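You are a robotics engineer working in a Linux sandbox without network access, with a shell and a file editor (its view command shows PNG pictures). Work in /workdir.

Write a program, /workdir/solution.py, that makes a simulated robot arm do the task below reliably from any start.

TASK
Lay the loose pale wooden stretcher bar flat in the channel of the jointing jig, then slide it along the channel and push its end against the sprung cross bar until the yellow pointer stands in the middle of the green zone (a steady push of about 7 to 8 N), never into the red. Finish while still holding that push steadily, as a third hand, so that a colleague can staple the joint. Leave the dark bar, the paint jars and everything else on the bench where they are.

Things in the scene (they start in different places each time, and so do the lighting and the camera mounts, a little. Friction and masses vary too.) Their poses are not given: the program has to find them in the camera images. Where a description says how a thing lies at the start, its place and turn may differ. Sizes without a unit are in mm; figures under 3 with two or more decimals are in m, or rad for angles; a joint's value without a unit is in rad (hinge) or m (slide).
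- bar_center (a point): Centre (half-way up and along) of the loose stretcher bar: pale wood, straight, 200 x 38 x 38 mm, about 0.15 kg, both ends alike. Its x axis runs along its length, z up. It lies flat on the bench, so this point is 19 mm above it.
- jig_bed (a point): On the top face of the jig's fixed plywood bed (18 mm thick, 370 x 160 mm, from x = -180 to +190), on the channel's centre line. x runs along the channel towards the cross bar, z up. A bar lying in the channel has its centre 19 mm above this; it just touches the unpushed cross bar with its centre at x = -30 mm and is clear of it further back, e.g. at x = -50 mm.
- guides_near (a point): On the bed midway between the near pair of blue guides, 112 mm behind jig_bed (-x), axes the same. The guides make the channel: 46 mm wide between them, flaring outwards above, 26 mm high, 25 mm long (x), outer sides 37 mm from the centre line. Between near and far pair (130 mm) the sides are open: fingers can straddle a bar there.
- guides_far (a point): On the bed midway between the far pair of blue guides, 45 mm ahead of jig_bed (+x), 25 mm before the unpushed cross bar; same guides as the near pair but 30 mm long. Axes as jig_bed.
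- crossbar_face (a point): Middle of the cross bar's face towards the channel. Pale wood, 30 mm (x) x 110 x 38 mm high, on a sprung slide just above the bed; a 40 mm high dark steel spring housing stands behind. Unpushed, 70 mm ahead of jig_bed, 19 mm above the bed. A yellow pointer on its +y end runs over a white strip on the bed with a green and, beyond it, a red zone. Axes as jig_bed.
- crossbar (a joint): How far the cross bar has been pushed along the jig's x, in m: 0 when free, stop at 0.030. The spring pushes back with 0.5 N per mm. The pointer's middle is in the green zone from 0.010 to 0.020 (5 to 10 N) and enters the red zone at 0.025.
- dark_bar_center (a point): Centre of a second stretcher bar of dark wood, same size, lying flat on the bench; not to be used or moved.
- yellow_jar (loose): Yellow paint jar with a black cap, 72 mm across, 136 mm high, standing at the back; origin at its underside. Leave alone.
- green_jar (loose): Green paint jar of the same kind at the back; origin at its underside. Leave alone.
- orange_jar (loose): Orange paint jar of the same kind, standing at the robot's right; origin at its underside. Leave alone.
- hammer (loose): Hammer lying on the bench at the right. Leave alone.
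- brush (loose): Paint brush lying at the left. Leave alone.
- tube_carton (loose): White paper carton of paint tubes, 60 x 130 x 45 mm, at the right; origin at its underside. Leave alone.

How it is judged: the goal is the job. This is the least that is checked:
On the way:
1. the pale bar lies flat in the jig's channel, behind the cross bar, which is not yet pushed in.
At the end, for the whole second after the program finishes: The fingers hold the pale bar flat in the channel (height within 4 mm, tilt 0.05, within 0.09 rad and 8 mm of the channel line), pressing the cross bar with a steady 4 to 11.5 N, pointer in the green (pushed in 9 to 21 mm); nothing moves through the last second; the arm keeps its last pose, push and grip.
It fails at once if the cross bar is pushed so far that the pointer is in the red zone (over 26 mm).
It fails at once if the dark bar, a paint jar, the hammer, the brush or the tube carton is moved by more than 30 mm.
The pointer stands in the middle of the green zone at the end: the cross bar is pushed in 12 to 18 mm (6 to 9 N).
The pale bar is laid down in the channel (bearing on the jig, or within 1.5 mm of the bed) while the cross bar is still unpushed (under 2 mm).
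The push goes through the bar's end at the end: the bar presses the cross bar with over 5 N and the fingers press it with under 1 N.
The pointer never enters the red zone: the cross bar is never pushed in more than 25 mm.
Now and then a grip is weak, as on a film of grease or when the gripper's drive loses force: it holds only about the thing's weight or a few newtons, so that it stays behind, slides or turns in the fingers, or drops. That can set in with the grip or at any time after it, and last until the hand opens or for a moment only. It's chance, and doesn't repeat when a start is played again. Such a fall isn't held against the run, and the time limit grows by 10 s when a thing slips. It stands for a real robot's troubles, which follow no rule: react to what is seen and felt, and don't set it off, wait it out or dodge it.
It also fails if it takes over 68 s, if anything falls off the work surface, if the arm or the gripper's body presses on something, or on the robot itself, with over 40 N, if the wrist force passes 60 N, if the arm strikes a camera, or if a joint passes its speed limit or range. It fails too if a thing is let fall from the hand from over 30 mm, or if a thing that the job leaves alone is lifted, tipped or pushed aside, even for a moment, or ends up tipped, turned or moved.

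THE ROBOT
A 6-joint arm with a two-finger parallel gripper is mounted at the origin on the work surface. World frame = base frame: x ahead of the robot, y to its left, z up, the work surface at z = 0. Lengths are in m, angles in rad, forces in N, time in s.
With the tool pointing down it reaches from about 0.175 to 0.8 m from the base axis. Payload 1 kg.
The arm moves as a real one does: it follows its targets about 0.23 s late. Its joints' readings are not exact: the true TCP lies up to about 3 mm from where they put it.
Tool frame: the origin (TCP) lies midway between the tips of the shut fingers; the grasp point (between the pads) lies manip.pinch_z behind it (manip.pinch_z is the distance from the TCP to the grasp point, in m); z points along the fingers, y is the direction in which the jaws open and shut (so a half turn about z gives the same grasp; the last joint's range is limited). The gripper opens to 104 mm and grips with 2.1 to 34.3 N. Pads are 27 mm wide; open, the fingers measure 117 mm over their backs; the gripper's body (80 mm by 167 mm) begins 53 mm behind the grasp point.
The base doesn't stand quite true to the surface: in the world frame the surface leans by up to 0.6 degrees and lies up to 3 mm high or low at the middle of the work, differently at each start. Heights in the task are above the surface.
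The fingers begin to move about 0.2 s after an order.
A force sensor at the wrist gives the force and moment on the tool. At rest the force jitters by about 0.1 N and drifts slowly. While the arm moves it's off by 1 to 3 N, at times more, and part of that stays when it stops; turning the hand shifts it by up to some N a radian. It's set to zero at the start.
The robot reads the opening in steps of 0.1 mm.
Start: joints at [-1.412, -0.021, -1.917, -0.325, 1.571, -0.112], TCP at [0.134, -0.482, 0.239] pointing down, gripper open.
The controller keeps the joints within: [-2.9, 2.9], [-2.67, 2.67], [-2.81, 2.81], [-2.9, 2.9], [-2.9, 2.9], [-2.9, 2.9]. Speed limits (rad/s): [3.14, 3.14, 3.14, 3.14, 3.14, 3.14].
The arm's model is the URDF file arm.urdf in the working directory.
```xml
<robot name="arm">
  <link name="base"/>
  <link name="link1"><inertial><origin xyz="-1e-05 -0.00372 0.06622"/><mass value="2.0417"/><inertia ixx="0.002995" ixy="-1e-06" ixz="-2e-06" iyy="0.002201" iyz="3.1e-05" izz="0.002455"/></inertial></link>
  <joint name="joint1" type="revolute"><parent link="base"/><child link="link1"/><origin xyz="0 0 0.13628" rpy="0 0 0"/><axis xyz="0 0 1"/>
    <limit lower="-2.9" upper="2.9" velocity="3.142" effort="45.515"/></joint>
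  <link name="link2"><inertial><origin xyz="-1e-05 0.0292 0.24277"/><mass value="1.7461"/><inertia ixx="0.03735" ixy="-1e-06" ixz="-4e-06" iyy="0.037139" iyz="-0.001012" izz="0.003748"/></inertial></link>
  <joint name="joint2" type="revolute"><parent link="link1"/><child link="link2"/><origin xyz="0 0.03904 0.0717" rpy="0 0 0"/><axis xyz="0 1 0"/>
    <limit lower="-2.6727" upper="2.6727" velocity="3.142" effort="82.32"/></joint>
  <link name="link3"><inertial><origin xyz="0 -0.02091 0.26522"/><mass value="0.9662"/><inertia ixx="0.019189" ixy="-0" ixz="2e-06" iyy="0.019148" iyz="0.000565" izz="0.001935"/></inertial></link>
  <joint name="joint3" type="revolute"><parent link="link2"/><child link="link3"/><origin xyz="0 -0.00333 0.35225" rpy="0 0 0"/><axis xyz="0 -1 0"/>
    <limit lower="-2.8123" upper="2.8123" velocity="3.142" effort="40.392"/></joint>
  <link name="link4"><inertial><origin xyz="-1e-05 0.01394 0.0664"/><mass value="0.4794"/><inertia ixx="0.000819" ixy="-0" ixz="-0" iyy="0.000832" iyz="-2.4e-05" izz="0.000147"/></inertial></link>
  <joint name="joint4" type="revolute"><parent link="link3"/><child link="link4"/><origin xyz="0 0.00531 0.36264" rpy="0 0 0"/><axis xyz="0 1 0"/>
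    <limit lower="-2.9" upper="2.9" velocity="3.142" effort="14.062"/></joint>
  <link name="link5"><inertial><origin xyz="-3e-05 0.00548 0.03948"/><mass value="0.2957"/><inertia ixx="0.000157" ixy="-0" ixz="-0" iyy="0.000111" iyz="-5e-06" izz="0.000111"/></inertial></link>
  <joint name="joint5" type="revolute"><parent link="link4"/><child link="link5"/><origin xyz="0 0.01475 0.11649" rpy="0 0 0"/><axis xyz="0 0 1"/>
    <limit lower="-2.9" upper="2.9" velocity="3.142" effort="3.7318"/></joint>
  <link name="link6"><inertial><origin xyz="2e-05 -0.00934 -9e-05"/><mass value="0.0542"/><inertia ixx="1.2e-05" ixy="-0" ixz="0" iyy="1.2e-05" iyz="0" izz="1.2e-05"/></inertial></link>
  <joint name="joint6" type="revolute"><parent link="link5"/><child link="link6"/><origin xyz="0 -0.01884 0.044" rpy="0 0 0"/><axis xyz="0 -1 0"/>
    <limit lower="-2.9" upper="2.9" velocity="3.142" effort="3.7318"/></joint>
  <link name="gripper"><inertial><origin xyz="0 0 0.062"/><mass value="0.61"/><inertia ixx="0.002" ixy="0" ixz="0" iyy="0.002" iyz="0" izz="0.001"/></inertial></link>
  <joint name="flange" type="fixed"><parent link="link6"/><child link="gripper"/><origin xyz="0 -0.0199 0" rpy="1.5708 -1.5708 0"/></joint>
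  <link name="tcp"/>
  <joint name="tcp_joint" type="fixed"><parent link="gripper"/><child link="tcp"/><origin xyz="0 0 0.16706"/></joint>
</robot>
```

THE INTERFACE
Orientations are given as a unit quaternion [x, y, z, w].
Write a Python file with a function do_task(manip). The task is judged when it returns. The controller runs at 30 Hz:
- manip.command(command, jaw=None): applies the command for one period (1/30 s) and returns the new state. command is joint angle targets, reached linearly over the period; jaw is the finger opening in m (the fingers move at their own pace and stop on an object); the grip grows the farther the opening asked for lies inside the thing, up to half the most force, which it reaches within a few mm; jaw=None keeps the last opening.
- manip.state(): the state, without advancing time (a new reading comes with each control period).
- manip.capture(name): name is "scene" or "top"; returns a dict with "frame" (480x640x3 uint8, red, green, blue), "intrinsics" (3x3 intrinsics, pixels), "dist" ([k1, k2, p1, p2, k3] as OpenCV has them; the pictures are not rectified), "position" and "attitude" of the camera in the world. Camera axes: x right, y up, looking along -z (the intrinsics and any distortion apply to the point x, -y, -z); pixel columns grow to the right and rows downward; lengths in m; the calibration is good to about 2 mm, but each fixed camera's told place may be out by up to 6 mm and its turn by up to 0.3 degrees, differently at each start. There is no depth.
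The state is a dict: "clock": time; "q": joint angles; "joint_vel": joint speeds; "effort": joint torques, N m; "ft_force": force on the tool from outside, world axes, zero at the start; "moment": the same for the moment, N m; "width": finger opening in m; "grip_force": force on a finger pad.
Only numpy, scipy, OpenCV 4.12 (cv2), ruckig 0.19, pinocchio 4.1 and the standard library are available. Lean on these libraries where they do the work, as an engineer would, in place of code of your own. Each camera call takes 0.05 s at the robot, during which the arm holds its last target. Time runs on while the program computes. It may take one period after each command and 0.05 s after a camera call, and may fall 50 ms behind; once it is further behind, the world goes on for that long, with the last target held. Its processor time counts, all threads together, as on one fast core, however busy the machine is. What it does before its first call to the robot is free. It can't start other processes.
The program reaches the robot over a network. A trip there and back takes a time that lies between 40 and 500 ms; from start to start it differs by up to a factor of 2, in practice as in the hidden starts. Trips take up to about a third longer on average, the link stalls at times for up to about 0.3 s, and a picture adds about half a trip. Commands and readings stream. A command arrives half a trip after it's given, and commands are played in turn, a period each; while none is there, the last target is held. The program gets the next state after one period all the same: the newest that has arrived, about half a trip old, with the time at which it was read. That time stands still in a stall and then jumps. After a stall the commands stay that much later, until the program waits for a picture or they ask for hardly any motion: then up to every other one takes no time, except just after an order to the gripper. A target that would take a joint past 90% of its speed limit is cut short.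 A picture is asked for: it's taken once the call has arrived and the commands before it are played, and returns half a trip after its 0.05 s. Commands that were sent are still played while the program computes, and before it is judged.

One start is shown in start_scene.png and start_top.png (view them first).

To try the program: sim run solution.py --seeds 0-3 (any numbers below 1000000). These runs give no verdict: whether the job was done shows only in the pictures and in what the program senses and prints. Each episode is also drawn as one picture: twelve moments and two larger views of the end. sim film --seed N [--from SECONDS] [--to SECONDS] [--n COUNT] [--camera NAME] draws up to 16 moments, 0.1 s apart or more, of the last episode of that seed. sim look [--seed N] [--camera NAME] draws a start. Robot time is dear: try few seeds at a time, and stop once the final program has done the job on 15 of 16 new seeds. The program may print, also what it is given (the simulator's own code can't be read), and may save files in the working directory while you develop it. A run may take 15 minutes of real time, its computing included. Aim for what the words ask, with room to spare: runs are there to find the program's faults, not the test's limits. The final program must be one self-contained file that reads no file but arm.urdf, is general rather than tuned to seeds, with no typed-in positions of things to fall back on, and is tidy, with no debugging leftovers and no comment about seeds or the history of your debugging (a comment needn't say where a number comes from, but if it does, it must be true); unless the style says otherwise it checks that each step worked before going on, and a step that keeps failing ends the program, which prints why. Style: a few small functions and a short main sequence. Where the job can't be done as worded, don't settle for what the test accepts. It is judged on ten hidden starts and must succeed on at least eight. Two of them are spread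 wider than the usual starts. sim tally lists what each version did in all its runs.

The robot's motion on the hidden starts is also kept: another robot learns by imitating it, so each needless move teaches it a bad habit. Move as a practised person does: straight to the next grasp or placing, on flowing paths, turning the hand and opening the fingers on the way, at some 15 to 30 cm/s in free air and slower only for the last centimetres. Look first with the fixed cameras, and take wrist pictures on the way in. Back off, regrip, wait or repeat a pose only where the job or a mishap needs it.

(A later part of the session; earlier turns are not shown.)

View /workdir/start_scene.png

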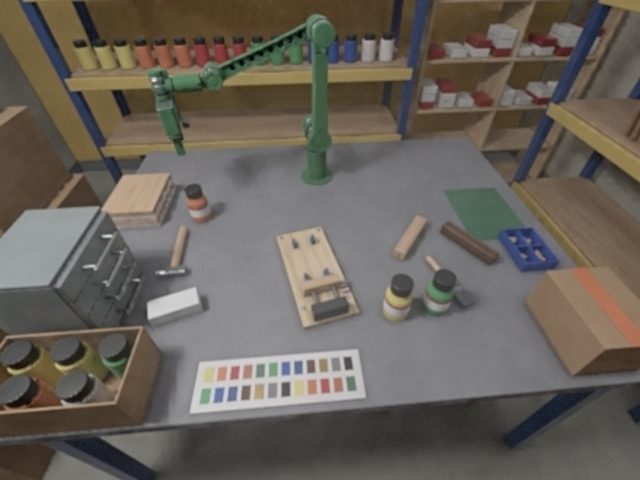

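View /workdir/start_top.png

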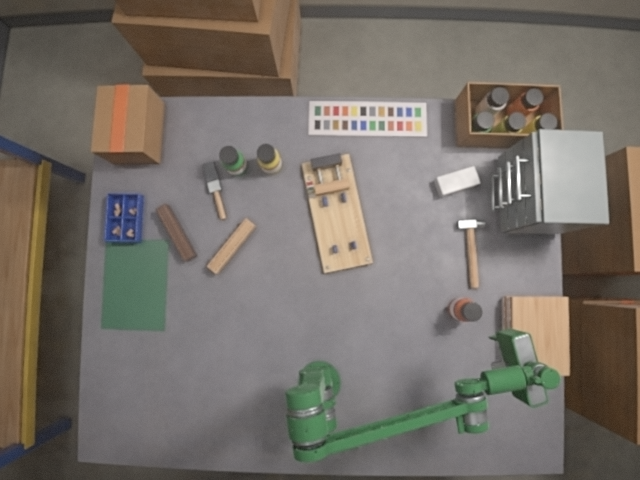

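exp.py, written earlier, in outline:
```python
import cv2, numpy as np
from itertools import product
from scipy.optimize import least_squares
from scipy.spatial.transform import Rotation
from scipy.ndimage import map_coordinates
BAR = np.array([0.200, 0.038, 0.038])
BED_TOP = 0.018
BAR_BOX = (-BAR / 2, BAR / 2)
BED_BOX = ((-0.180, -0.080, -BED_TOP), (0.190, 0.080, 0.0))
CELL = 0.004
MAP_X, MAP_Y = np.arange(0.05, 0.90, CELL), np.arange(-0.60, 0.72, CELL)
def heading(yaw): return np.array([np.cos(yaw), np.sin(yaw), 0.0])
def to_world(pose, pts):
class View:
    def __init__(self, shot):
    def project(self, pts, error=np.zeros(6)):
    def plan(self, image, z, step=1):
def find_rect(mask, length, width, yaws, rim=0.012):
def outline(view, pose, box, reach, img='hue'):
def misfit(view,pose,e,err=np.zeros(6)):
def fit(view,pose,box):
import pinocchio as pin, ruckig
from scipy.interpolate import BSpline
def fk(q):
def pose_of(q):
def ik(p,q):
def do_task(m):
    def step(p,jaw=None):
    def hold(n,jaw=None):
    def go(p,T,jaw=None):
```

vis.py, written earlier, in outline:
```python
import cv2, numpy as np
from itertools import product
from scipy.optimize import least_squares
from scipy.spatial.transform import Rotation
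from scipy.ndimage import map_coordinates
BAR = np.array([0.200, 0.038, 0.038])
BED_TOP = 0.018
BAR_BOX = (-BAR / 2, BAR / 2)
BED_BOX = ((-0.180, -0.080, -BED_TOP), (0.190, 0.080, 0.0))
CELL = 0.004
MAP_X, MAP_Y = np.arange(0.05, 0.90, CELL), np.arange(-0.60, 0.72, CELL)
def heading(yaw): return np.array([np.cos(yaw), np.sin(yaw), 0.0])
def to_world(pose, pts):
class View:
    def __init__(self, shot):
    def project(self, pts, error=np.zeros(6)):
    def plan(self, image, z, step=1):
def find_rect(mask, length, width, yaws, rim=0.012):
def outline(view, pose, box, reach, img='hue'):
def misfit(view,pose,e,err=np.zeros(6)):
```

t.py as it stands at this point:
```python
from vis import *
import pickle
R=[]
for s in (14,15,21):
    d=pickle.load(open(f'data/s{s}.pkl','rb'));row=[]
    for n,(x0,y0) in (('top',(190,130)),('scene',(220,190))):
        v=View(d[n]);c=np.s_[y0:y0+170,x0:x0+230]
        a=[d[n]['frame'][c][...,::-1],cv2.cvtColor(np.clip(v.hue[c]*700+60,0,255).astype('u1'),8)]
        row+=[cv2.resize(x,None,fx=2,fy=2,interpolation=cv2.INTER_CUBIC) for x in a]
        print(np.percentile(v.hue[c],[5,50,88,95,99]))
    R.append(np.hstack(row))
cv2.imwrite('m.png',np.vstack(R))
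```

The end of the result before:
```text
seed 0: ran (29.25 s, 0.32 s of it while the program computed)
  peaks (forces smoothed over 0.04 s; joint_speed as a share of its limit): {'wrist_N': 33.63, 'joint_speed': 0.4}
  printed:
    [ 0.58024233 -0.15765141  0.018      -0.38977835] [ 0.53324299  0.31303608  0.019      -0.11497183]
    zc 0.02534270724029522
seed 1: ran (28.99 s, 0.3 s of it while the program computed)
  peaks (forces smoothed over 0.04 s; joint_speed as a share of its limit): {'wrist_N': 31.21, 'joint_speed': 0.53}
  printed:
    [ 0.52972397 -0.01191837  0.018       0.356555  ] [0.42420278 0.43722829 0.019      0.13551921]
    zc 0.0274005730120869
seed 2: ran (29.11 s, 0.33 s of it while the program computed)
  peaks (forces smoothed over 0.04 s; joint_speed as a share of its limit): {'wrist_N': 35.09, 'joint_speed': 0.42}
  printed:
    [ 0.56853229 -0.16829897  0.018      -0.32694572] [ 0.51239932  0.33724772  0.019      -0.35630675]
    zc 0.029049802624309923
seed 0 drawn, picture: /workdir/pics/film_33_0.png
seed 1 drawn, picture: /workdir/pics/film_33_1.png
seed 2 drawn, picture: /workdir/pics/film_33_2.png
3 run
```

```bash
cd /workdir; cat > pl.py <<'E'
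import sys,pickle,cv2,numpy as np
from exp import pose_of,heading
def plot(series,W=1800,H=220,labels=(),t=None,lim=None):
    im=np.full((H,W,3),255,'u1');a=np.array(series);lo,hi=lim or (a.min(),a.max());hi+=1e-9
    n=a.shape[1]
    stp=10**np.floor(np.log10((hi-lo)/2)); stp*= 2 if (hi-lo)/stp>10 else 1
    for v in np.arange(np.ceil(lo/stp)*stp,hi,stp):
        y=int((hi-v)/(hi-lo)*(H-10)+5);cv2.line(im,(0,y),(W,y),(225,)*3);cv2.putText(im,f'{v:.3g}',(0,y),0,.4,(0,0,0))
    for i in range(0,n,30):
        x=int(i/n*W);cv2.line(im,(x,0),(x,H),(225,)*3);cv2.putText(im,f'{t[i]:.1f}',(x,H-3),0,.35,(0,0,0))
    for s,c in zip(a,[(0,0,255),(0,160,0),(255,0,0),(0,0,0),(200,0,200),(0,160,200)]):
        cv2.polylines(im,[np.c_[np.arange(n)/n*W,(hi-np.clip(s,lo,hi))/(hi-lo)*(H-10)+5].astype('i4')],False,c,1,cv2.LINE_AA)
    cv2.putText(im,labels,(60,15),0,.5,(0,0,0));return im
def load(s):
    L,S=pickle.load(open(f'logs/s{s}.pkl','rb'));D={k:np.array([l[k] for l in L]) for k in L[0] if k!='jaw'}
    D['p']=np.array([pose_of(q) for q in D['q']]);D['c']=np.array([pose_of(q) for q in D['cmd']]);return D,S
if __name__=='__main__':
  ims=[];t0=float(sys.argv[1])
  for s in sys.argv[2:]:
    D,S=load(s);k=D['clock']>=t0;D={a:b[k] for a,b in D.items()};t=D['clock'];h=heading(D['c'][-1,3]);R=np.array([h,[-h[1],h[0],0],[0,0,1]])
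    ims+=[plot((D['ft_force']@R.T).T,labels=f'{s} force jig xyz',t=t,lim=(-11,8)),plot(((D['p']-D['c'])[:,:3]@R.T).T*1e3,labels='p-c',t=t,lim=(-5,5),H=150),
      plot(np.vstack([((D['c']-D['c'][-1])[:,:3]@R.T).T*1e3,D['width']*1e3,D['grip_force']]),labels='c, width, grip',t=t,lim=(-45,50),H=150)]
  cv2.imwrite('m.png',np.vstack(ims))
E
python3 pl.py 0 0 1 2
```

View /workdir/m.png

View /workdir/pics/film_33_0.png

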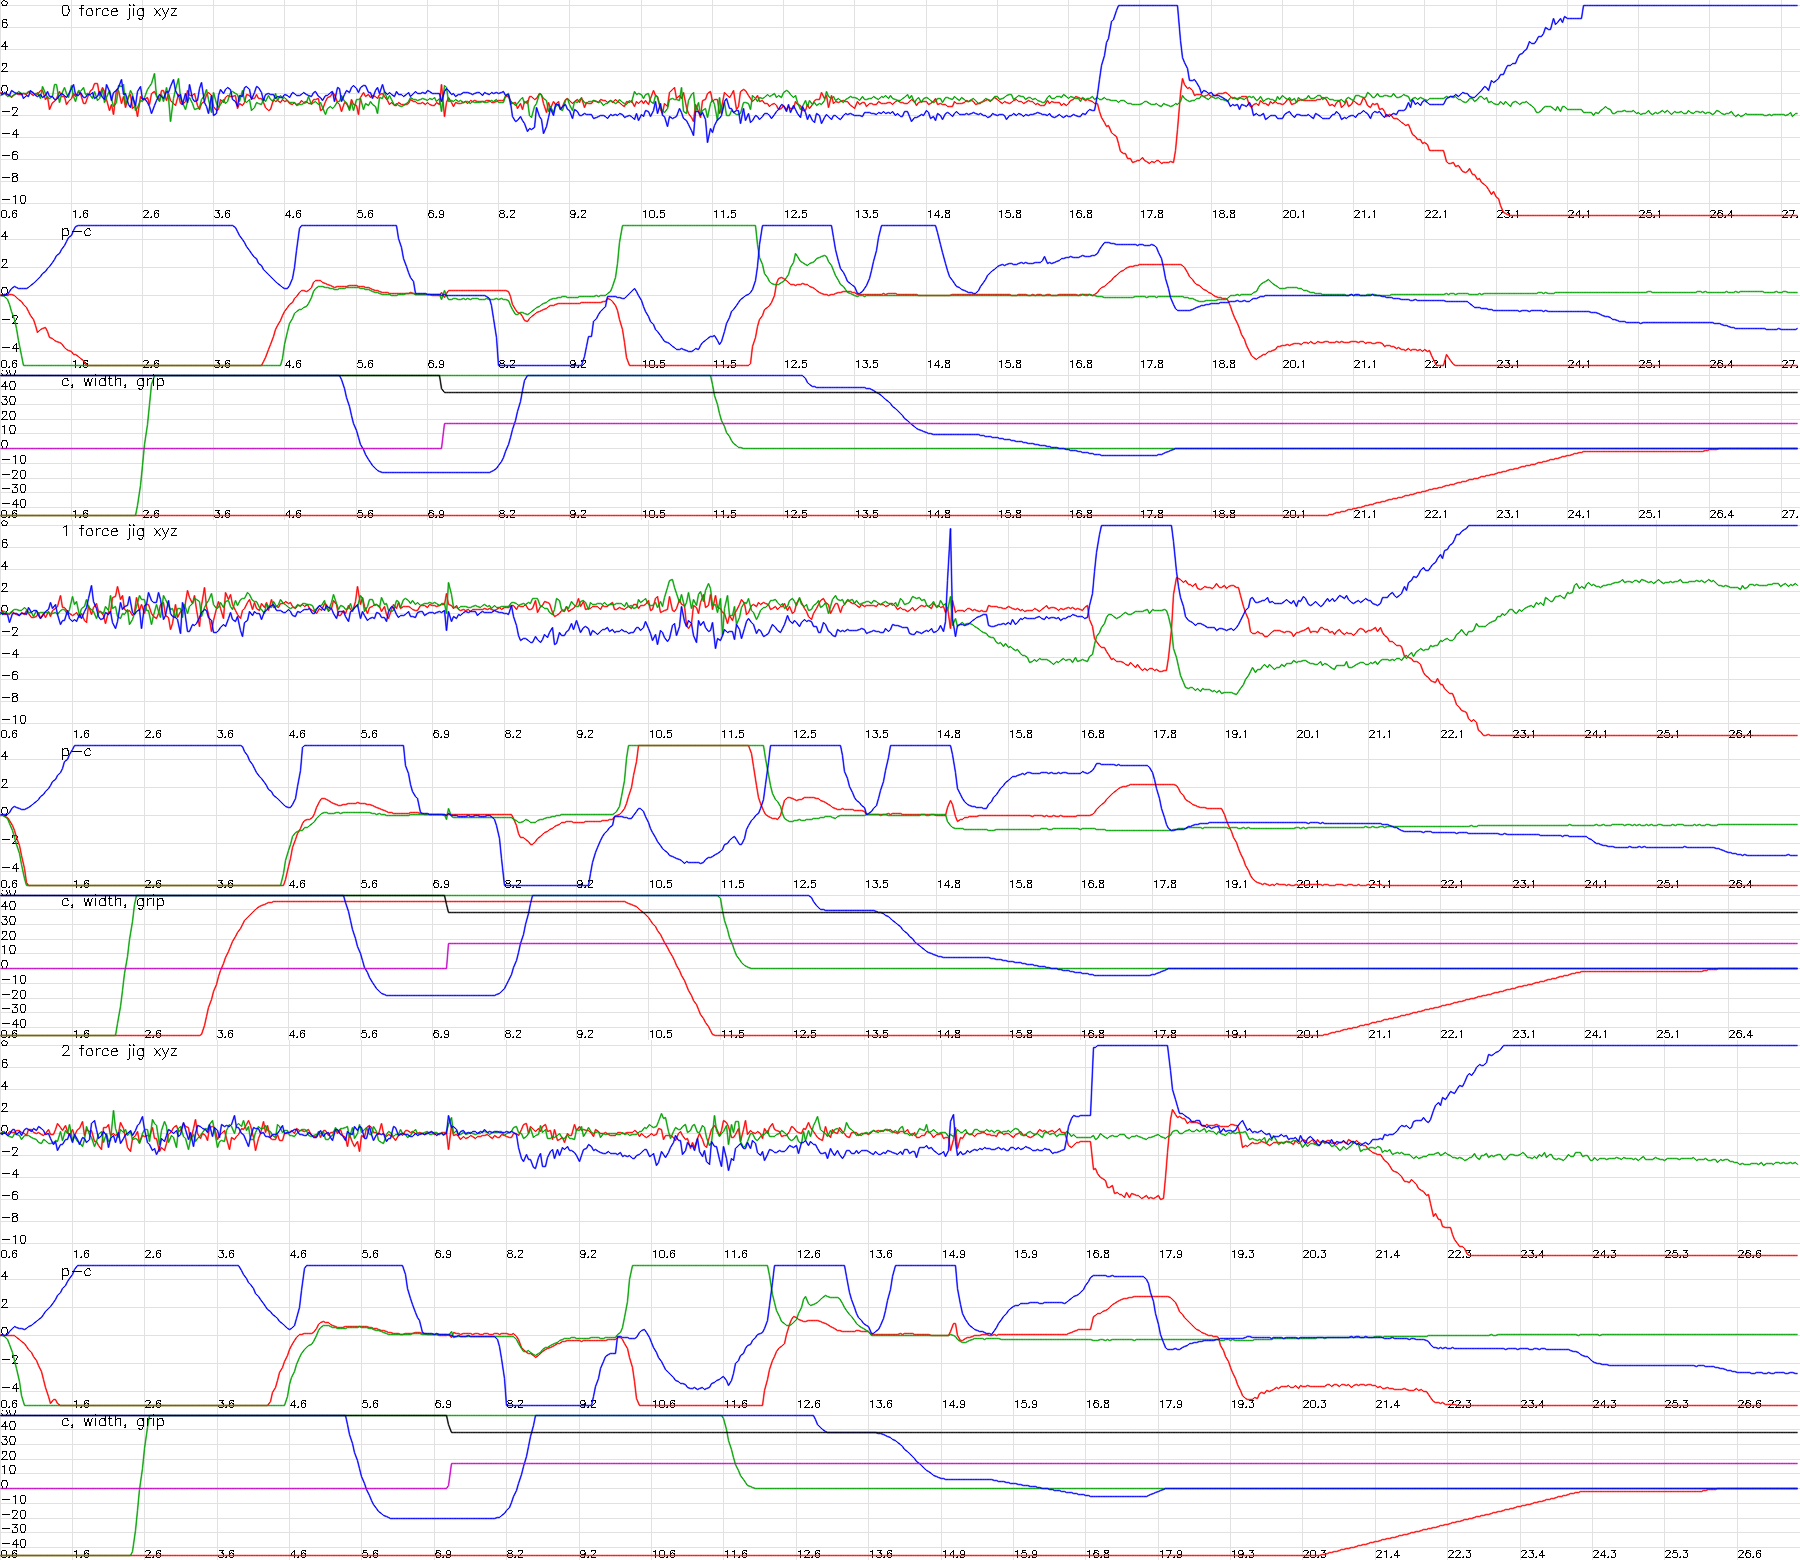

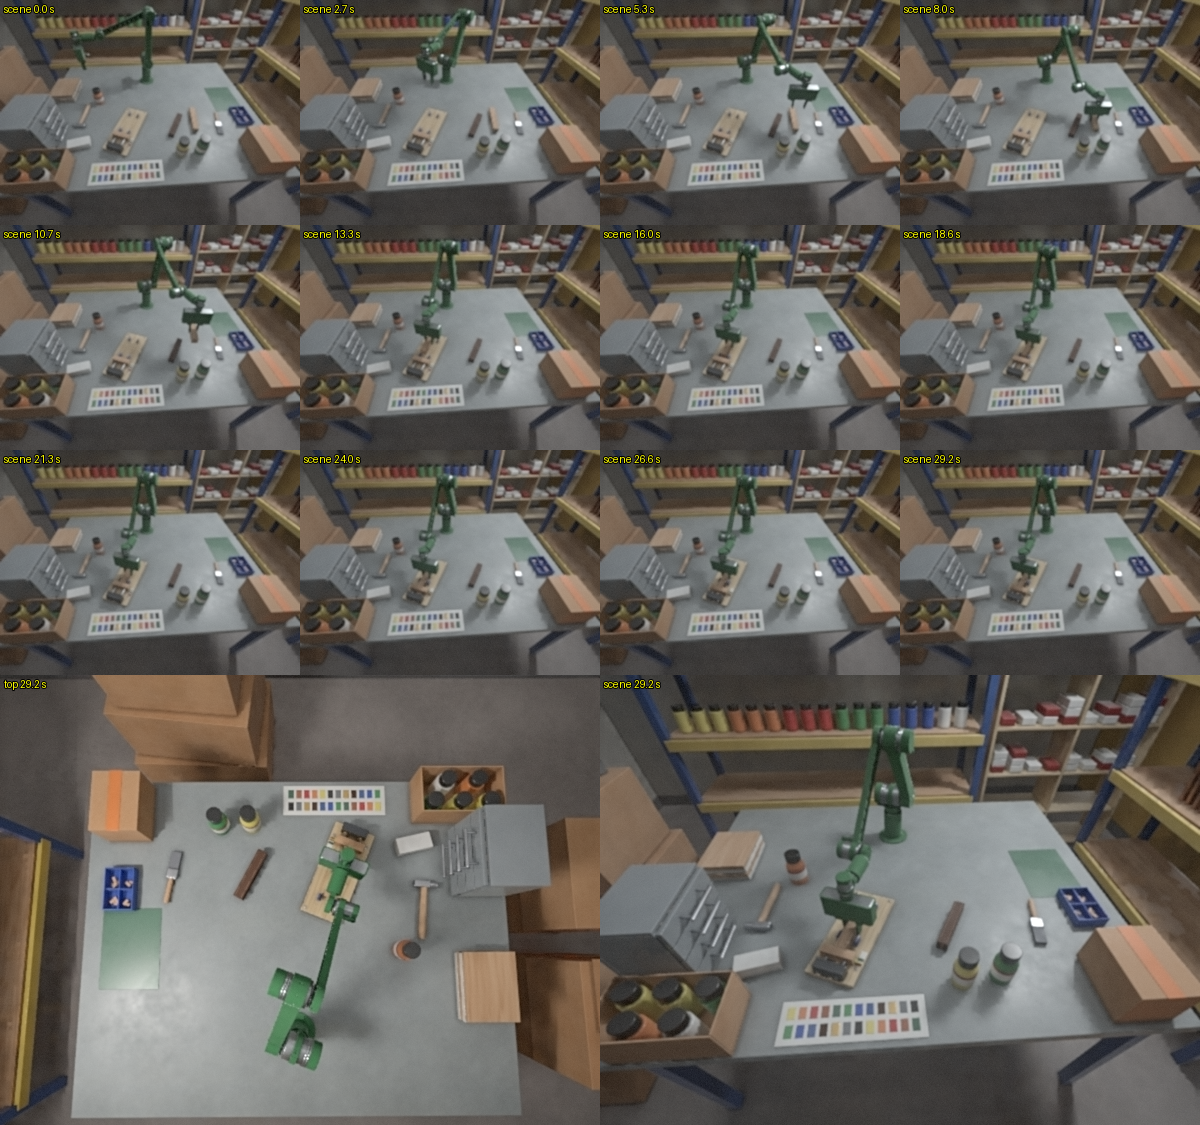

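```bash
cd /workdir; cat > sh.py <<'E'
import sys
from pl import *
from vis import *
def crop(sh,c,r=45,f=4):
    v=View(sh);u=np.round(v.project(c)).astype(int)
    return cv2.resize(sh['frame'][u[1]-r:u[1]+r,u[0]-r:u[0]+r,::-1],None,fx=f,fy=f,interpolation=cv2.INTER_CUBIC)
if __name__=='__main__':
  rows=[]
  for s in (0,1):
    D,S=load(s)
    for n in ('scene','top'):
        a=[x for x in S if x['name']==n]
        rows.append(np.hstack([crop(a[i],pose_of(a[i]['state']['q'])[:3]+[.04,0,.03]) for i in (2,3,4,5,7)]))
  cv2.imwrite('z.png',np.vstack(rows))
  np.set_printoptions(precision=2,suppress=True,linewidth=200)
  for s in (0,2):
    D,S=load(s);h=heading(D['c'][-1,3]);R=np.array([h,[-h[1],h[0],0],[0,0,1]])
    for i in range(460,len(D['q']),7): print(f"{D['clock'][i]:.2f}",R@(D['c'][i]-D['c'][-1])[:3]*1e3,R@(D['p'][i]-D['c'][-1])[:3]*1e3,R@D['ft_force'][i],R@D['moment'][i],D['width'][i],D['grip_force'][i].round(1))
E
python3 sh.py
```

View /workdir/z.png

```text
17.12 [-62.     0.    -3.41] [-62.    -0.01  -0.62] [-0.69 -0.28 -1.54] [0.01 0.01 0.01] 0.037946999999999995 17.1
17.35 [-62.     0.    -4.74] [-61.08  -0.16  -1.02] [-2.91 -0.55  4.95] [-0.13  0.67  0.01] 0.037946999999999995 17.1
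17.59 [-62.     0.    -4.74] [-60.12  -0.16  -1.16] [-5.45 -0.69 10.36] [-0.19  1.12 -0.02] 0.037946999999999995 17.1
17.82 [-62.     0.    -4.74] [-59.84  -0.14  -1.17] [-5.83 -0.93 11.41] [-0.15  1.2   0.  ] 0.037946999999999995 17.1
18.06 [-62.     0.    -4.25] [-59.82  -0.13  -1.18] [-6.11 -1.06 11.28] [-0.16  1.21 -0.  ] 0.037946999999999995 17.1
18.29 [-62.     0.    -0.17] [-59.81  -0.14  -1.16] [-5.17 -0.87 10.75] [-0.15  1.02 -0.01] 0.037946999999999995 17.1
18.52 [-62.   0.  -0.] [-60.88  -0.26  -1.05] [ 0.24 -0.61  1.18] [-0.05 -0.47  0.01] 0.037946999999999995 17.1
18.75 [-62.   0.  -0.] [-61.83  -0.4   -0.67] [-0.13 -0.52  0.02] [-0.02 -0.32  0.02] 0.037946999999999995 17.1
18.98 [-62.   0.  -0.] [-62.28  -0.3   -0.54] [ 0.04 -0.61 -0.58] [-0.02 -0.25 -0.  ] 0.037946999999999995 17.1
19.52 [-59.6   0.   -0. ] [-62.42   0.    -0.44] [-0.31 -0.44 -1.02] [-0.02 -0.15  0.01] 0.037946999999999995 17.1
19.75 [-56.8   0.   -0. ] [-61.29   0.53  -0.18] [-1.08 -0.58 -1.97] [0.   0.03 0.  ] 0.037946999999999995 17.1
19.98 [-54.   0.  -0.] [-57.88   0.7   -0.03] [-0.72 -0.72 -1.96] [-0.    0.02  0.  ] 0.037946999999999995 17.1
20.22 [-51.2   0.   -0. ] [-54.7    0.53  -0.05] [-1.05 -0.62 -1.89] [-0.01  0.02  0.  ] 0.037946999999999995 17.1
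20.44 [-48.4   0.   -0. ] [-51.89   0.23  -0.04] [-0.62 -0.17 -1.94] [-0.    0.01  0.01] 0.037946999999999995 17.1
20.68 [-45.6   0.   -0. ] [-48.91   0.04  -0.02] [-0.44 -0.41 -2.23] [0.   0.02 0.  ] 0.037946999999999995 17.1
20.92 [-42.8   0.   -0. ] [-46.1    0.01  -0.01] [-1.23 -0.59 -2.39] [-0.    0.03  0.01] 0.037946999999999995 17.1
21.14 [-40.   0.  -0.] [-43.41  -0.02   0.  ] [-0.99 -0.22 -1.82] [-0.    0.01  0.  ] 0.037946999999999995 17.1
21.38 [-37.2   0.   -0. ] [-40.7    0.01  -0.02] [-1.02 -0.37 -1.6 ] [0.   0.02 0.01] 0.037946999999999995 17.1
21.62 [-34.4   0.   -0. ] [-38.08   0.    -0.21] [-1.96 -0.26 -1.9 ] [-0.01  0.15  0.  ] 0.037946999999999995 17.1
21.85 [-31.6   0.   -0. ] [-35.45   0.04  -0.33] [-2.83 -0.24 -0.86] [-0.01  0.32  0.01] 0.037946999999999995 17.1
22.08 [-28.8   0.   -0. ] [-32.72   0.04  -0.39] [-4.48 -0.56 -0.6 ] [-0.02  0.49  0.01] 0.037946999999999995 17.1
22.15 [-26.   0.  -0.] [-31.94   0.05  -0.41] [-5.15 -0.43 -1.03] [-0.02  0.54  0.01] 0.037946999999999995 17.1
22.54 [-23.2   0.   -0. ] [-28.64   0.08  -0.48] [-6.48 -0.52 -0.28] [-0.02  0.74  0.01] 0.037946999999999995 17.1
22.77 [-20.4   0.   -0. ] [-26.9    0.07  -0.87] [-7.35 -0.74 -0.39] [-0.02  0.88  0.01] 0.037946999999999995 17.1
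23.02 [-17.6   0.   -0. ] [-24.42   0.07  -1.06] [-9.17 -0.72  1.15] [-0.04  1.1   0.01] 0.037946999999999995 17.1
23.25 [-14.8   0.   -0. ] [-21.95   0.09  -1.11] [-11.    -0.88   2.5 ] [-0.04  1.46  0.01] 0.037946999999999995 17.1
23.48 [-12.   0.  -0.] [-19.42   0.13  -1.12] [-12.61  -0.85   3.87] [-0.03  1.77  0.01] 0.037946999999999995 17.1
23.71 [-9.2  0.  -0. ] [-16.99   0.15  -1.14] [-14.57  -1.59   5.19] [-0.07  2.08  0.01] 0.037946999999999995 17.2
23.95 [-6.4  0.  -0. ] [-14.36   0.16  -1.15] [-15.87  -1.22   6.45] [-0.06  2.42  0.02] 0.037946999999999995 17.2
24.06 [-3.6  0.  -0. ] [-13.2    0.17  -1.18] [-17.02  -1.42   6.8 ] [-0.07  2.58  0.02] 0.037946999999999995 17.2
24.41 [-2. -0. -0.] [-9.63  0.2  -1.22] [-21.83  -1.73  11.16] [-0.09  3.47  0.02] 0.037946999999999995 17.1
24.64 [-2. -0. -0.] [-8.59  0.19 -1.55] [-27.8   -1.4   15.66] [-0.12  4.6  -0.01] 0.037946999999999995 17.1
24.88 [-2. -0. -0.] [-7.33  0.2  -1.92] [-28.09  -1.51  15.54] [-0.13  4.67 -0.01] 0.037946999999999995 17.1
25.12 [-2. -0. -0.] [-7.18  0.2  -2.01] [-28.73  -1.95  15.94] [-0.13  4.78 -0.02] 0.037946999999999995 17.1
25.35 [-2. -0. -0.] [-7.16  0.2  -1.99] [-28.99  -1.83  15.92] [-0.13  4.8  -0.02] 0.037946999999999995 17.1
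25.57 [-2. -0. -0.] [-7.16  0.2  -1.98] [-28.96  -1.67  16.06] [-0.14  4.79 -0.02] 0.037946999999999995 17.1
25.82 [-2. -0. -0.] [-7.16  0.17 -1.98] [-29.02  -1.76  15.97] [-0.13  4.79 -0.03] 0.037946999999999995 17.1
26.35 [-1.12  0.   -0.  ] [-7.15  0.18 -1.97] [-28.93  -1.73  16.11] [-0.13  4.81 -0.02] 0.037946999999999995 17.1
26.58 [-0.01  0.   -0.  ] [-6.59  0.19 -2.14] [-28.39  -1.88  15.26] [-0.13  4.71 -0.02] 0.037946999999999995 17.1
26.82 [0. 0. 0.] [-5.73  0.22 -2.41] [-28.21  -2.09  14.91] [-0.13  4.71 -0.02] 0.037946999999999995 17.1
26.92 [0. 0. 0.] [-5.59  0.22 -2.42] [-28.13  -1.91  14.81] [-0.13  4.72 -0.01] 0.037946999999999995 17.1
27.29 [0. 0. 0.] [-5.58  0.2  -2.44] [-28.98  -1.91  15.53] [-0.14  4.85 -0.03] 0.037946999999999995 17.1
27.52 [0. 0. 0.] [-5.61  0.21 -2.45] [-29.    -1.76  15.57] [-0.14  4.84 -0.04] 0.037946999999999995 17.1
17.20 [-62.     0.    -5.25] [-60.    -0.36  -1.04] [-4.88 -0.28 10.92] [0.1  1.14 0.  ] 0.037946999999999995 17.2
17.43 [-62.     0.    -5.25] [-59.37  -0.35  -1.07] [-5.33 -0.4  12.83] [ 0.11  1.19 -0.  ] 0.037946999999999995 17.2
17.67 [-62.     0.    -5.22] [-59.25  -0.35  -1.07] [-5.8  -0.43 13.33] [0.12 1.27 0.01] 0.037946999999999995 17.2
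17.91 [-62.    0.   -1.1] [-59.26  -0.34  -1.08] [-5.96 -0.31 13.61] [0.1  1.29 0.  ] 0.037946999999999995 17.2
18.13 [-62.   0.   0.] [-59.98  -0.35  -1.01] [1.47 0.29 2.48] [-0.01 -0.45 -0.  ] 0.037946999999999995 17.1
18.38 [-62.   0.   0.] [-61.46  -0.32  -0.55] [0.99 0.22 1.1 ] [-0.03 -0.45 -0.02] 0.037946999999999995 17.1
18.60 [-62.   0.   0.] [-62.06  -0.32  -0.39] [0.75 0.19 0.4 ] [ 0.01 -0.4  -0.02] 0.037946999999999995 17.1
19.31 [-60.4   0.    0. ] [-62.32  -0.36  -0.25] [0.66 0.07 0.26] [-0.01 -0.35 -0.05] 0.037946999999999995 17.1
19.54 [-57.6   0.    0. ] [-62.11  -0.37  -0.16] [-1.09  0.14  0.65] [-0.02 -0.06 -0.02] 0.037946999999999995 17.1
19.78 [-54.8   0.    0. ] [-58.93  -0.3   -0.19] [-0.76 -0.64  0.22] [-0.08 -0.04 -0.04] 0.037946999999999995 17.1
20.01 [-52.   0.   0.] [-55.85  -0.27  -0.21] [-0.84 -0.98 -0.32] [-0.1  -0.02 -0.05] 0.037946999999999995 17.1
20.25 [-49.2   0.    0. ] [-52.81  -0.24  -0.2 ] [-0.66 -0.72 -0.4 ] [-0.14 -0.01 -0.08] 0.037946999999999995 17.1
20.48 [-46.4   0.    0. ] [-50.09  -0.22  -0.21] [-0.57 -0.88 -0.44] [-0.18  0.01 -0.08] 0.037946999999999995 17.1
20.72 [-43.6   0.    0. ] [-47.16  -0.21  -0.16] [-0.63 -0.94 -0.87] [-0.2   0.02 -0.09] 0.037946999999999995 17.1
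20.94 [-40.8   0.    0. ] [-44.44  -0.2   -0.14] [-0.89 -1.48 -0.93] [-0.23  0.04 -0.1 ] 0.037946999999999995 17.1
21.18 [-38.   0.   0.] [-41.54  -0.17  -0.16] [-1.13 -1.45 -0.9 ] [-0.26  0.04 -0.1 ] 0.037946999999999995 17.1
21.42 [-35.2   0.    0. ] [-38.88  -0.14  -0.19] [-1.95 -1.26 -0.5 ] [-0.28  0.21 -0.12] 0.037946999999999995 17.1
21.64 [-32.4   0.    0. ] [-36.28  -0.13  -0.22] [-3.52 -1.75  0.27] [-0.3   0.39 -0.15] 0.037946999999999995 17.1
21.88 [-29.6   0.    0. ] [-33.55  -0.1   -0.28] [-4.31 -2.27  1.09] [-0.3   0.57 -0.15] 0.037946999999999995 17.1
22.11 [-26.8   0.    0. ] [-31.26  -0.04  -0.7 ] [-6.35 -1.92  1.26] [-0.3   0.82 -0.12] 0.037946999999999995 17.2
22.34 [-24.   0.   0.] [-28.99  -0.05  -0.95] [-8.53 -1.92  3.32] [-0.26  1.23 -0.13] 0.037946999999999995 17.2
22.57 [-21.2   0.   -0. ] [-26.46  -0.02  -0.96] [-10.4   -2.43   4.59] [-0.24  1.55 -0.12] 0.037946999999999995 17.2
22.81 [-18.4   0.    0. ] [-23.9   -0.02  -0.95] [-12.33  -1.97   6.13] [-0.25  1.87 -0.14] 0.037946999999999995 17.2
23.04 [-15.6   0.    0. ] [-21.37   0.01  -0.99] [-14.19  -1.95   7.42] [-0.24  2.15 -0.13] 0.037946999999999995 17.2
23.28 [-12.8   0.    0. ] [-18.7    0.01  -0.99] [-15.82  -2.04   9.01] [-0.24  2.44 -0.16] 0.037946999999999995 17.2
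23.51 [-10.   0.   0.] [-16.23   0.01  -1.  ] [-17.3   -2.3   10.36] [-0.24  2.73 -0.16] 0.037946999999999995 17.2
23.74 [-7.2  0.   0. ] [-13.67   0.02  -1.02] [-18.88  -1.91  11.84] [-0.23  3.06 -0.17] 0.037946999999999995 17.2
23.98 [-4.4  0.   0. ] [-11.09   0.04  -1.02] [-20.39  -2.23  12.48] [-0.23  3.3  -0.17] 0.037946999999999995 17.2
24.21 [-2. -0.  0.] [-9.7   0.03 -1.48] [-26.9   -2.12  17.56] [-0.29  4.58 -0.16] 0.037946999999999995 17.1
24.44 [-2.  0. -0.] [-7.97 -0.   -2.05] [-28.07  -2.31  17.79] [-0.28  4.84 -0.15] 0.037946999999999995 17.1
24.68 [-2.  0.  0.] [-7.6   0.02 -2.17] [-29.37  -2.17  18.85] [-0.28  5.06 -0.16] 0.037946999999999995 17.1
24.92 [-2. -0.  0.] [-7.63  0.03 -2.2 ] [-29.4   -2.32  18.67] [-0.29  5.07 -0.17] 0.037946999999999995 17.1
25.06 [-2.  0. -0.] [-7.62  0.02 -2.2 ] [-29.45  -2.34  18.85] [-0.29  5.08 -0.17] 0.037946999999999995 17.1
25.38 [-2.  0.  0.] [-7.62  0.02 -2.2 ] [-29.43  -2.31  18.85] [-0.28  5.09 -0.16] 0.037946999999999995 17.1
25.61 [-2. -0.  0.] [-7.61  0.03 -2.19] [-29.57  -2.29  18.79] [-0.28  5.08 -0.16] 0.037946999999999995 17.1
26.16 [-1.58  0.    0.  ] [-7.61  0.03 -2.19] [-29.56  -2.33  18.72] [-0.28  5.08 -0.17] 0.037946999999999995 17.1
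26.38 [-0.12  0.    0.  ] [-7.21  0.03 -2.32] [-27.33  -2.61  16.01] [-0.31  4.72 -0.13] 0.037946999999999995 17.1
26.62 [-0.  0.  0.] [-6.32  0.04 -2.63] [-29.59  -2.66  18.21] [-0.27  5.   -0.16] 0.037946999999999995 17.1
26.85 [-0.  0.  0.] [-6.07  0.04 -2.72] [-28.67  -2.74  17.29] [-0.28  4.94 -0.15] 0.037946999999999995 17.1
27.08 [0. 0. 0.] [-6.08  0.04 -2.71] [-29.86  -2.7   18.06] [-0.27  5.1  -0.16] 0.037946999999999995 17.1
27.32 [-0.  0.  0.] [-6.06  0.04 -2.72] [-29.79  -2.73  18.18] [-0.27  5.1  -0.15] 0.037946999999999995 17.1
```

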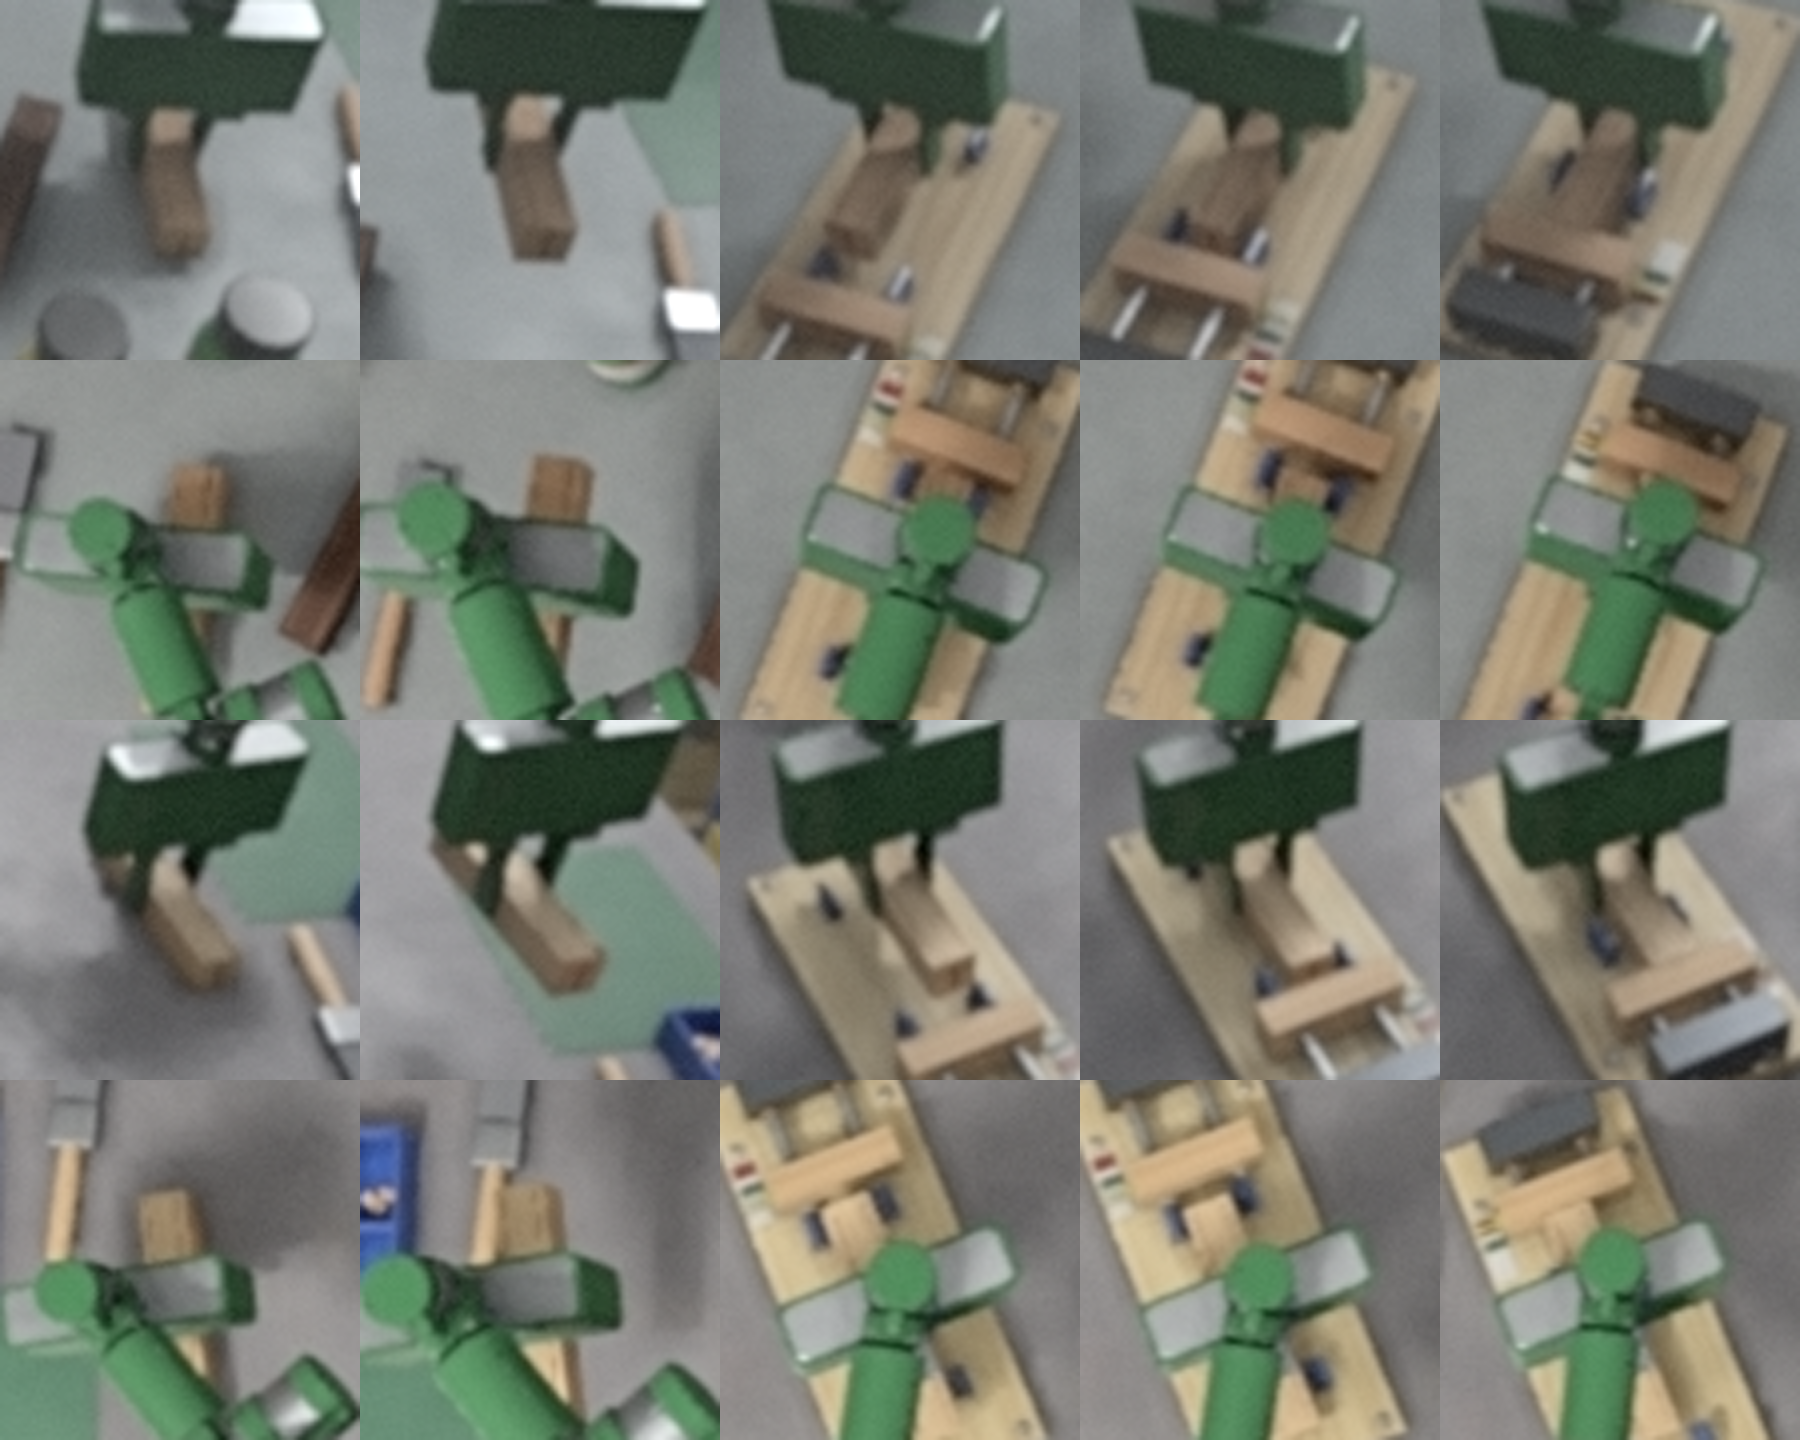

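```bash
cd /workdir; cat > t.py <<'E'
from pl import *
from exp import fk
np.set_printoptions(precision=2,suppress=True,linewidth=200)
for s,rg in ((1,list(range(388,412))+list(range(412,470,4))),(2,range(394,408))):
    D,S=load(s);h=heading(D['c'][-1,3]);R=np.array([h,[-h[1],h[0],0],[0,0,1]])
    for i in rg: print(i,f"{D['clock'][i]:.2f}",R@(D['c'][i]-D['c'][-1])[:3]*1e3,R@(D['p'][i]-D['c'][-1])[:3]*1e3,R@D['ft_force'][i],R@D['moment'][i],R@fk(D['q'][i]).rotation[:,2]*1e3)
D,S=load(0)
print(D['width'][170:200]*1e3,D['grip_force'][170:200],D['width'][:30]*1e3)
for lag in range(5,12): print(lag,np.abs(D['p'][lag:350,:3]-D['c'][:350-lag,:3]).mean()*1e3)
E
python3 t.py
```

```text
388 14.72 [-62.    -0.    10.04] [-62.     0.01  21.38] [ 0.44  0.78 -1.35] [ 0.01 -0.02  0.01] [   -0.16     0.13 -1000.  ]
389 14.76 [-62.    -0.     9.32] [-62.     0.    19.52] [ 0.88  1.09 -1.76] [ 0.02 -0.02  0.02] [   -0.19     0.15 -1000.  ]
390 14.78 [-62.    -0.     8.74] [-62.03   0.03  18.4 ] [ 0.66  0.51 -1.64] [ 0.01 -0.03  0.01] [   -0.27     0.19 -1000.  ]
391 14.82 [-62.    -0.     8.29] [-62.04   0.01  16.68] [ 0.67  0.63 -1.42] [ 0.02 -0.02  0.02] [   -0.27     0.18 -1000.  ]
392 14.85 [-62.    -0.     7.97] [-62.01   0.03  15.71] [ 0.56  1.16 -1.11] [ 0.02 -0.02  0.02] [   -0.25     0.16 -1000.  ]
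393 14.89 [-62.    -0.     7.76] [-62.04   0.01  14.19] [ 0.64  0.69 -1.62] [ 0.03 -0.02  0.03] [   -0.28     0.18 -1000.  ]
394 14.93 [-62.    -0.     7.65] [-62.03   0.03  13.09] [ 0.07  0.86 -0.69] [0.05 0.04 0.02] [   -0.25     0.18 -1000.  ]
395 14.96 [-62.    -0.     7.61] [-61.45  -0.48  12.93] [0.53 0.3  3.01] [0.11 0.26 0.02] [    1.71    -2.4  -1000.  ]
396 14.99 [-62.   -0.    7.6] [-60.99  -0.73  12.77] [-1.34  1.52  7.7 ] [0.35 0.59 0.01] [   3.68   -3.52 -999.99]
397 15.03 [-62.   -0.    7.6] [-61.24  -0.91  11.89] [ 1.18 -1.07 -0.45] [-0.24 -0.1   0.01] [   2.48   -4.1  -999.99]
398 15.05 [-62.   -0.    7.6] [-62.07  -0.97  10.66] [ 0.12 -0.5  -2.07] [-0.27  0.01  0.09] [  -0.69   -3.46 -999.99]
399 15.09 [-62.   -0.    7.6] [-62.43  -0.97   9.51] [ 0.29 -1.19 -1.1 ] [-0.3   0.02  0.11] [  -1.78   -3.08 -999.99]
400 15.12 [-62.   -0.    7.6] [-62.36  -0.99   9.08] [ 0.24 -0.89 -1.  ] [-0.26 -0.    0.09] [  -1.51   -2.96 -999.99]
401 15.16 [-62.   -0.    7.6] [-62.3   -0.99   8.75] [ 0.24 -0.84 -0.98] [-0.28 -0.01  0.05] [   -1.28    -2.83 -1000.  ]
402 15.19 [-62.   -0.    7.6] [-62.21  -1.03   8.56] [ 0.15 -1.   -1.11] [-0.3  -0.01  0.01] [   -0.88    -2.8  -1000.  ]
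403 15.22 [-62.   -0.    7.6] [-62.18  -1.04   8.38] [ 0.42 -0.93 -1.  ] [-0.31  0.02  0.01] [   -0.79    -2.73 -1000.  ]
404 15.26 [-62.   -0.    7.6] [-62.14  -1.05   8.29] [ 0.45 -0.9  -0.9 ] [-0.3   0.07  0.02] [   -0.65    -2.78 -1000.  ]
405 15.29 [-62.   -0.    7.6] [-62.11  -1.04   8.2 ] [ 0.29 -1.04 -0.61] [-0.33  0.08  0.04] [   -0.56    -2.77 -1000.  ]
406 15.32 [-62.   -0.    7.6] [-62.09  -1.06   8.17] [ 0.36 -1.21 -0.59] [-0.35  0.09  0.06] [   -0.41    -2.81 -1000.  ]
407 15.36 [-62.   -0.    7.6] [-62.07  -1.07   8.13] [ 0.25 -1.29 -0.4 ] [-0.37  0.1   0.06] [   -0.33    -2.8  -1000.  ]
408 15.39 [-62.   -0.    7.6] [-62.05  -1.06   8.11] [ 0.17 -1.43 -0.28] [-0.38  0.11  0.08] [   -0.25    -2.82 -1000.  ]
409 15.42 [-62.   -0.    7.6] [-62.03  -1.06   8.11] [ 0.29 -1.59 -0.2 ] [-0.4   0.11  0.08] [   -0.17    -2.84 -1000.  ]
410 15.46 [-62.   -0.    7.6] [-62.04  -1.06   8.08] [ 0.2  -1.72 -0.1 ] [-0.43  0.13  0.08] [   -0.15    -2.8  -1000.  ]
411 15.49 [-62.   -0.    7.6] [-62.03  -1.07   8.08] [ 0.21 -1.8  -0.06] [-0.44  0.14  0.08] [   -0.09    -2.8  -1000.  ]
412 15.52 [-62.    -0.     7.33] [-62.02  -1.07   8.06] [ 0.74 -2.09 -1.06] [-0.54  0.    0.09] [   -0.04    -2.81 -1000.  ]
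416 15.65 [-62.    -0.     6.27] [-62.04  -1.06   7.96] [ 0.55 -2.68 -1.01] [-0.64  0.    0.1 ] [   -0.05    -2.67 -1000.  ]
420 15.79 [-62.   -0.    5.2] [-62.04  -1.04   7.67] [ 0.6  -3.09 -0.86] [-0.74  0.    0.11] [   -0.02    -2.58 -1000.  ]
424 15.93 [-62.    -0.     4.13] [-62.05  -1.02   6.97] [ 0.44 -3.29 -0.8 ] [-0.82  0.    0.12] [    0.01    -2.46 -1000.  ]
428 16.05 [-62.    -0.     3.07] [-62.07  -1.01   6.07] [ 0.27 -3.97 -0.48] [-0.9   0.01  0.15] [   -0.03    -2.36 -1000.  ]
432 16.19 [-62.  -0.   2.] [-62.06  -1.01   4.99] [ 0.37 -4.38 -0.38] [-0.95  0.    0.15] [    0.      -2.31 -1000.  ]
436 16.32 [-62.    -0.     0.93] [-62.07  -1.     3.93] [ 0.73 -4.13 -0.27] [-0.94 -0.    0.15] [   -0.02    -2.3  -1000.  ]
440 16.46 [-62.    -0.    -0.13] [-62.08  -0.99   2.85] [ 0.44 -4.36 -0.49] [-0.94  0.01  0.15] [   -0.07    -2.25 -1000.  ]
444 16.58 [-62.   -0.   -1.2] [-62.09  -0.99   1.83] [ 0.46 -4.27 -0.45] [-0.92  0.01  0.15] [   -0.1     -2.23 -1000.  ]
448 16.73 [-62.    -0.    -2.27] [-62.08  -0.98   0.71] [ 0.35 -4.02 -0.22] [-0.93 -0.    0.15] [   -0.06    -2.19 -1000.  ]
452 16.85 [-62.    -0.    -3.33] [-62.07  -0.99  -0.28] [ 0.51 -4.23 -0.42] [-0.93 -0.    0.15] [   -0.02    -2.19 -1000.  ]
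456 16.98 [-62.   -0.   -4.4] [-61.83  -0.99  -0.99] [-2.26 -2.82  3.78] [-0.74  0.28  0.14] [    1.25    -2.47 -1000.  ]
460 17.12 [-62.    -0.    -4.67] [-61.13  -1.07  -1.05] [-3.11 -0.91  9.05] [-0.47  0.77  0.11] [   3.99   -3.39 -999.99]
464 17.25 [-62.    -0.    -4.67] [-60.4   -1.09  -1.09] [-4.04 -0.24 12.95] [-0.21  1.07  0.08] [   6.86   -4.1  -999.97]
468 17.38 [-62.    -0.    -4.67] [-59.98  -1.1   -1.11] [-4.42 -0.   14.25] [-0.1   1.13  0.08] [   8.68   -4.21 -999.95]
394 15.01 [-62.   0.   6.] [-61.73   0.01  11.77] [-1.52 -0.11  1.06] [ 0.06 -0.06  0.  ] [    1.18     0.2  -1000.  ]
395 15.03 [-62.     0.     5.96] [-61.2   -0.01  11.59] [-0.55 -0.24  1.67] [ 0.07 -0.14  0.  ] [   3.22    0.2  -999.99]
396 15.07 [-62.     0.     5.95] [-61.15  -0.14  10.89] [ 0.5  -0.05 -0.77] [ 0.01 -0.14 -0.  ] [    3.08    -0.57 -1000.  ]
397 15.10 [-62.     0.     5.95] [-62.01  -0.32   9.26] [-1.38  0.36 -1.97] [ 0.01 -0.    0.  ] [   -0.28    -1.32 -1000.  ]
398 15.13 [-62.     0.     5.95] [-62.43  -0.47   8.1 ] [-0.38  0.06 -1.62] [ 0.01  0.   -0.01] [   -1.67    -2.25 -1000.  ]
399 15.17 [-62.     0.     5.95] [-62.41  -0.53   7.5 ] [-0.46  0.1  -1.9 ] [ 0.01 -0.01  0.  ] [   -1.52    -2.36 -1000.  ]
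400 15.21 [-62.     0.     5.95] [-62.28  -0.5    7.04] [ 0.02  0.38 -1.8 ] [ 0.01 -0.02 -0.01] [   -1.1     -2.24 -1000.  ]
401 15.23 [-62.     0.     5.95] [-62.21  -0.46   6.84] [ 0.04  0.01 -1.52] [ 0.01 -0.01  0.  ] [   -0.87    -2.15 -1000.  ]
402 15.27 [-62.     0.     5.95] [-62.16  -0.39   6.61] [-0.11 -0.06 -1.77] [ 0.01 -0.01 -0.  ] [   -0.74    -1.8  -1000.  ]
403 15.29 [-62.     0.     5.95] [-62.11  -0.35   6.48] [-0.09 -0.03 -1.51] [ 0.02 -0.02 -0.01] [   -0.6    -1.5 -1000. ]
404 15.33 [-62.     0.     5.95] [-62.05  -0.26   6.34] [-0.26  0.35 -1.47] [ 0.01 -0.01 -0.  ] [   -0.36    -1.12 -1000.  ]
405 15.37 [-62.     0.     5.95] [-62.02  -0.27   6.27] [-0.05  0.32 -1.5 ] [ 0.01 -0.01 -0.  ] [   -0.23    -1.21 -1000.  ]
406 15.40 [-62.     0.     5.95] [-62.    -0.27   6.2 ] [ 0.03  0.21 -1.38] [ 0.01 -0.02  0.01] [   -0.15    -1.21 -1000.  ]
407 15.43 [-62.     0.     5.95] [-61.96  -0.25   6.17] [ 0.11  0.18 -1.41] [ 0.01 -0.02  0.01] [   -0.04    -1.11 -1000.  ]
[70.06 70.06 70.06 70.06 70.06 70.06 70.06 70.06 70.06 70.06 70.06 70.06 70.06 65.33 58.38 52.26 41.14 37.95 37.95 37.95 37.95 37.95 37.95 37.95 37.95 37.95 37.95 37.95 37.95 37.95] [ 0.    0.    0.    0.    0.    0.    0.    0.    0.    0.    0.    0.    0.    0.    0.    0.    0.   17.12 17.12 17.12 17.12 17.12 17.12 17.12 17.12 17.12 17.12 17.12 17.12 17.12] [103.69 103.69 103.69 103.69 103.69 103.69 103.69 103.42  99.11  93.96  86.04  76.87  73.39  71.72  70.89  70.47  70.19  70.06  70.06  70.06  70.06  70.06  70.06  70.06  70.06  70.06  70.06  70.06
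  70.06  70.06]
5 7.745726988186734
6 5.710668858324356
7 3.6708467062255816
8 1.7136916129618698
9 1.4611091645137289
10 3.2341583423412685
11 5.232199801683537
```

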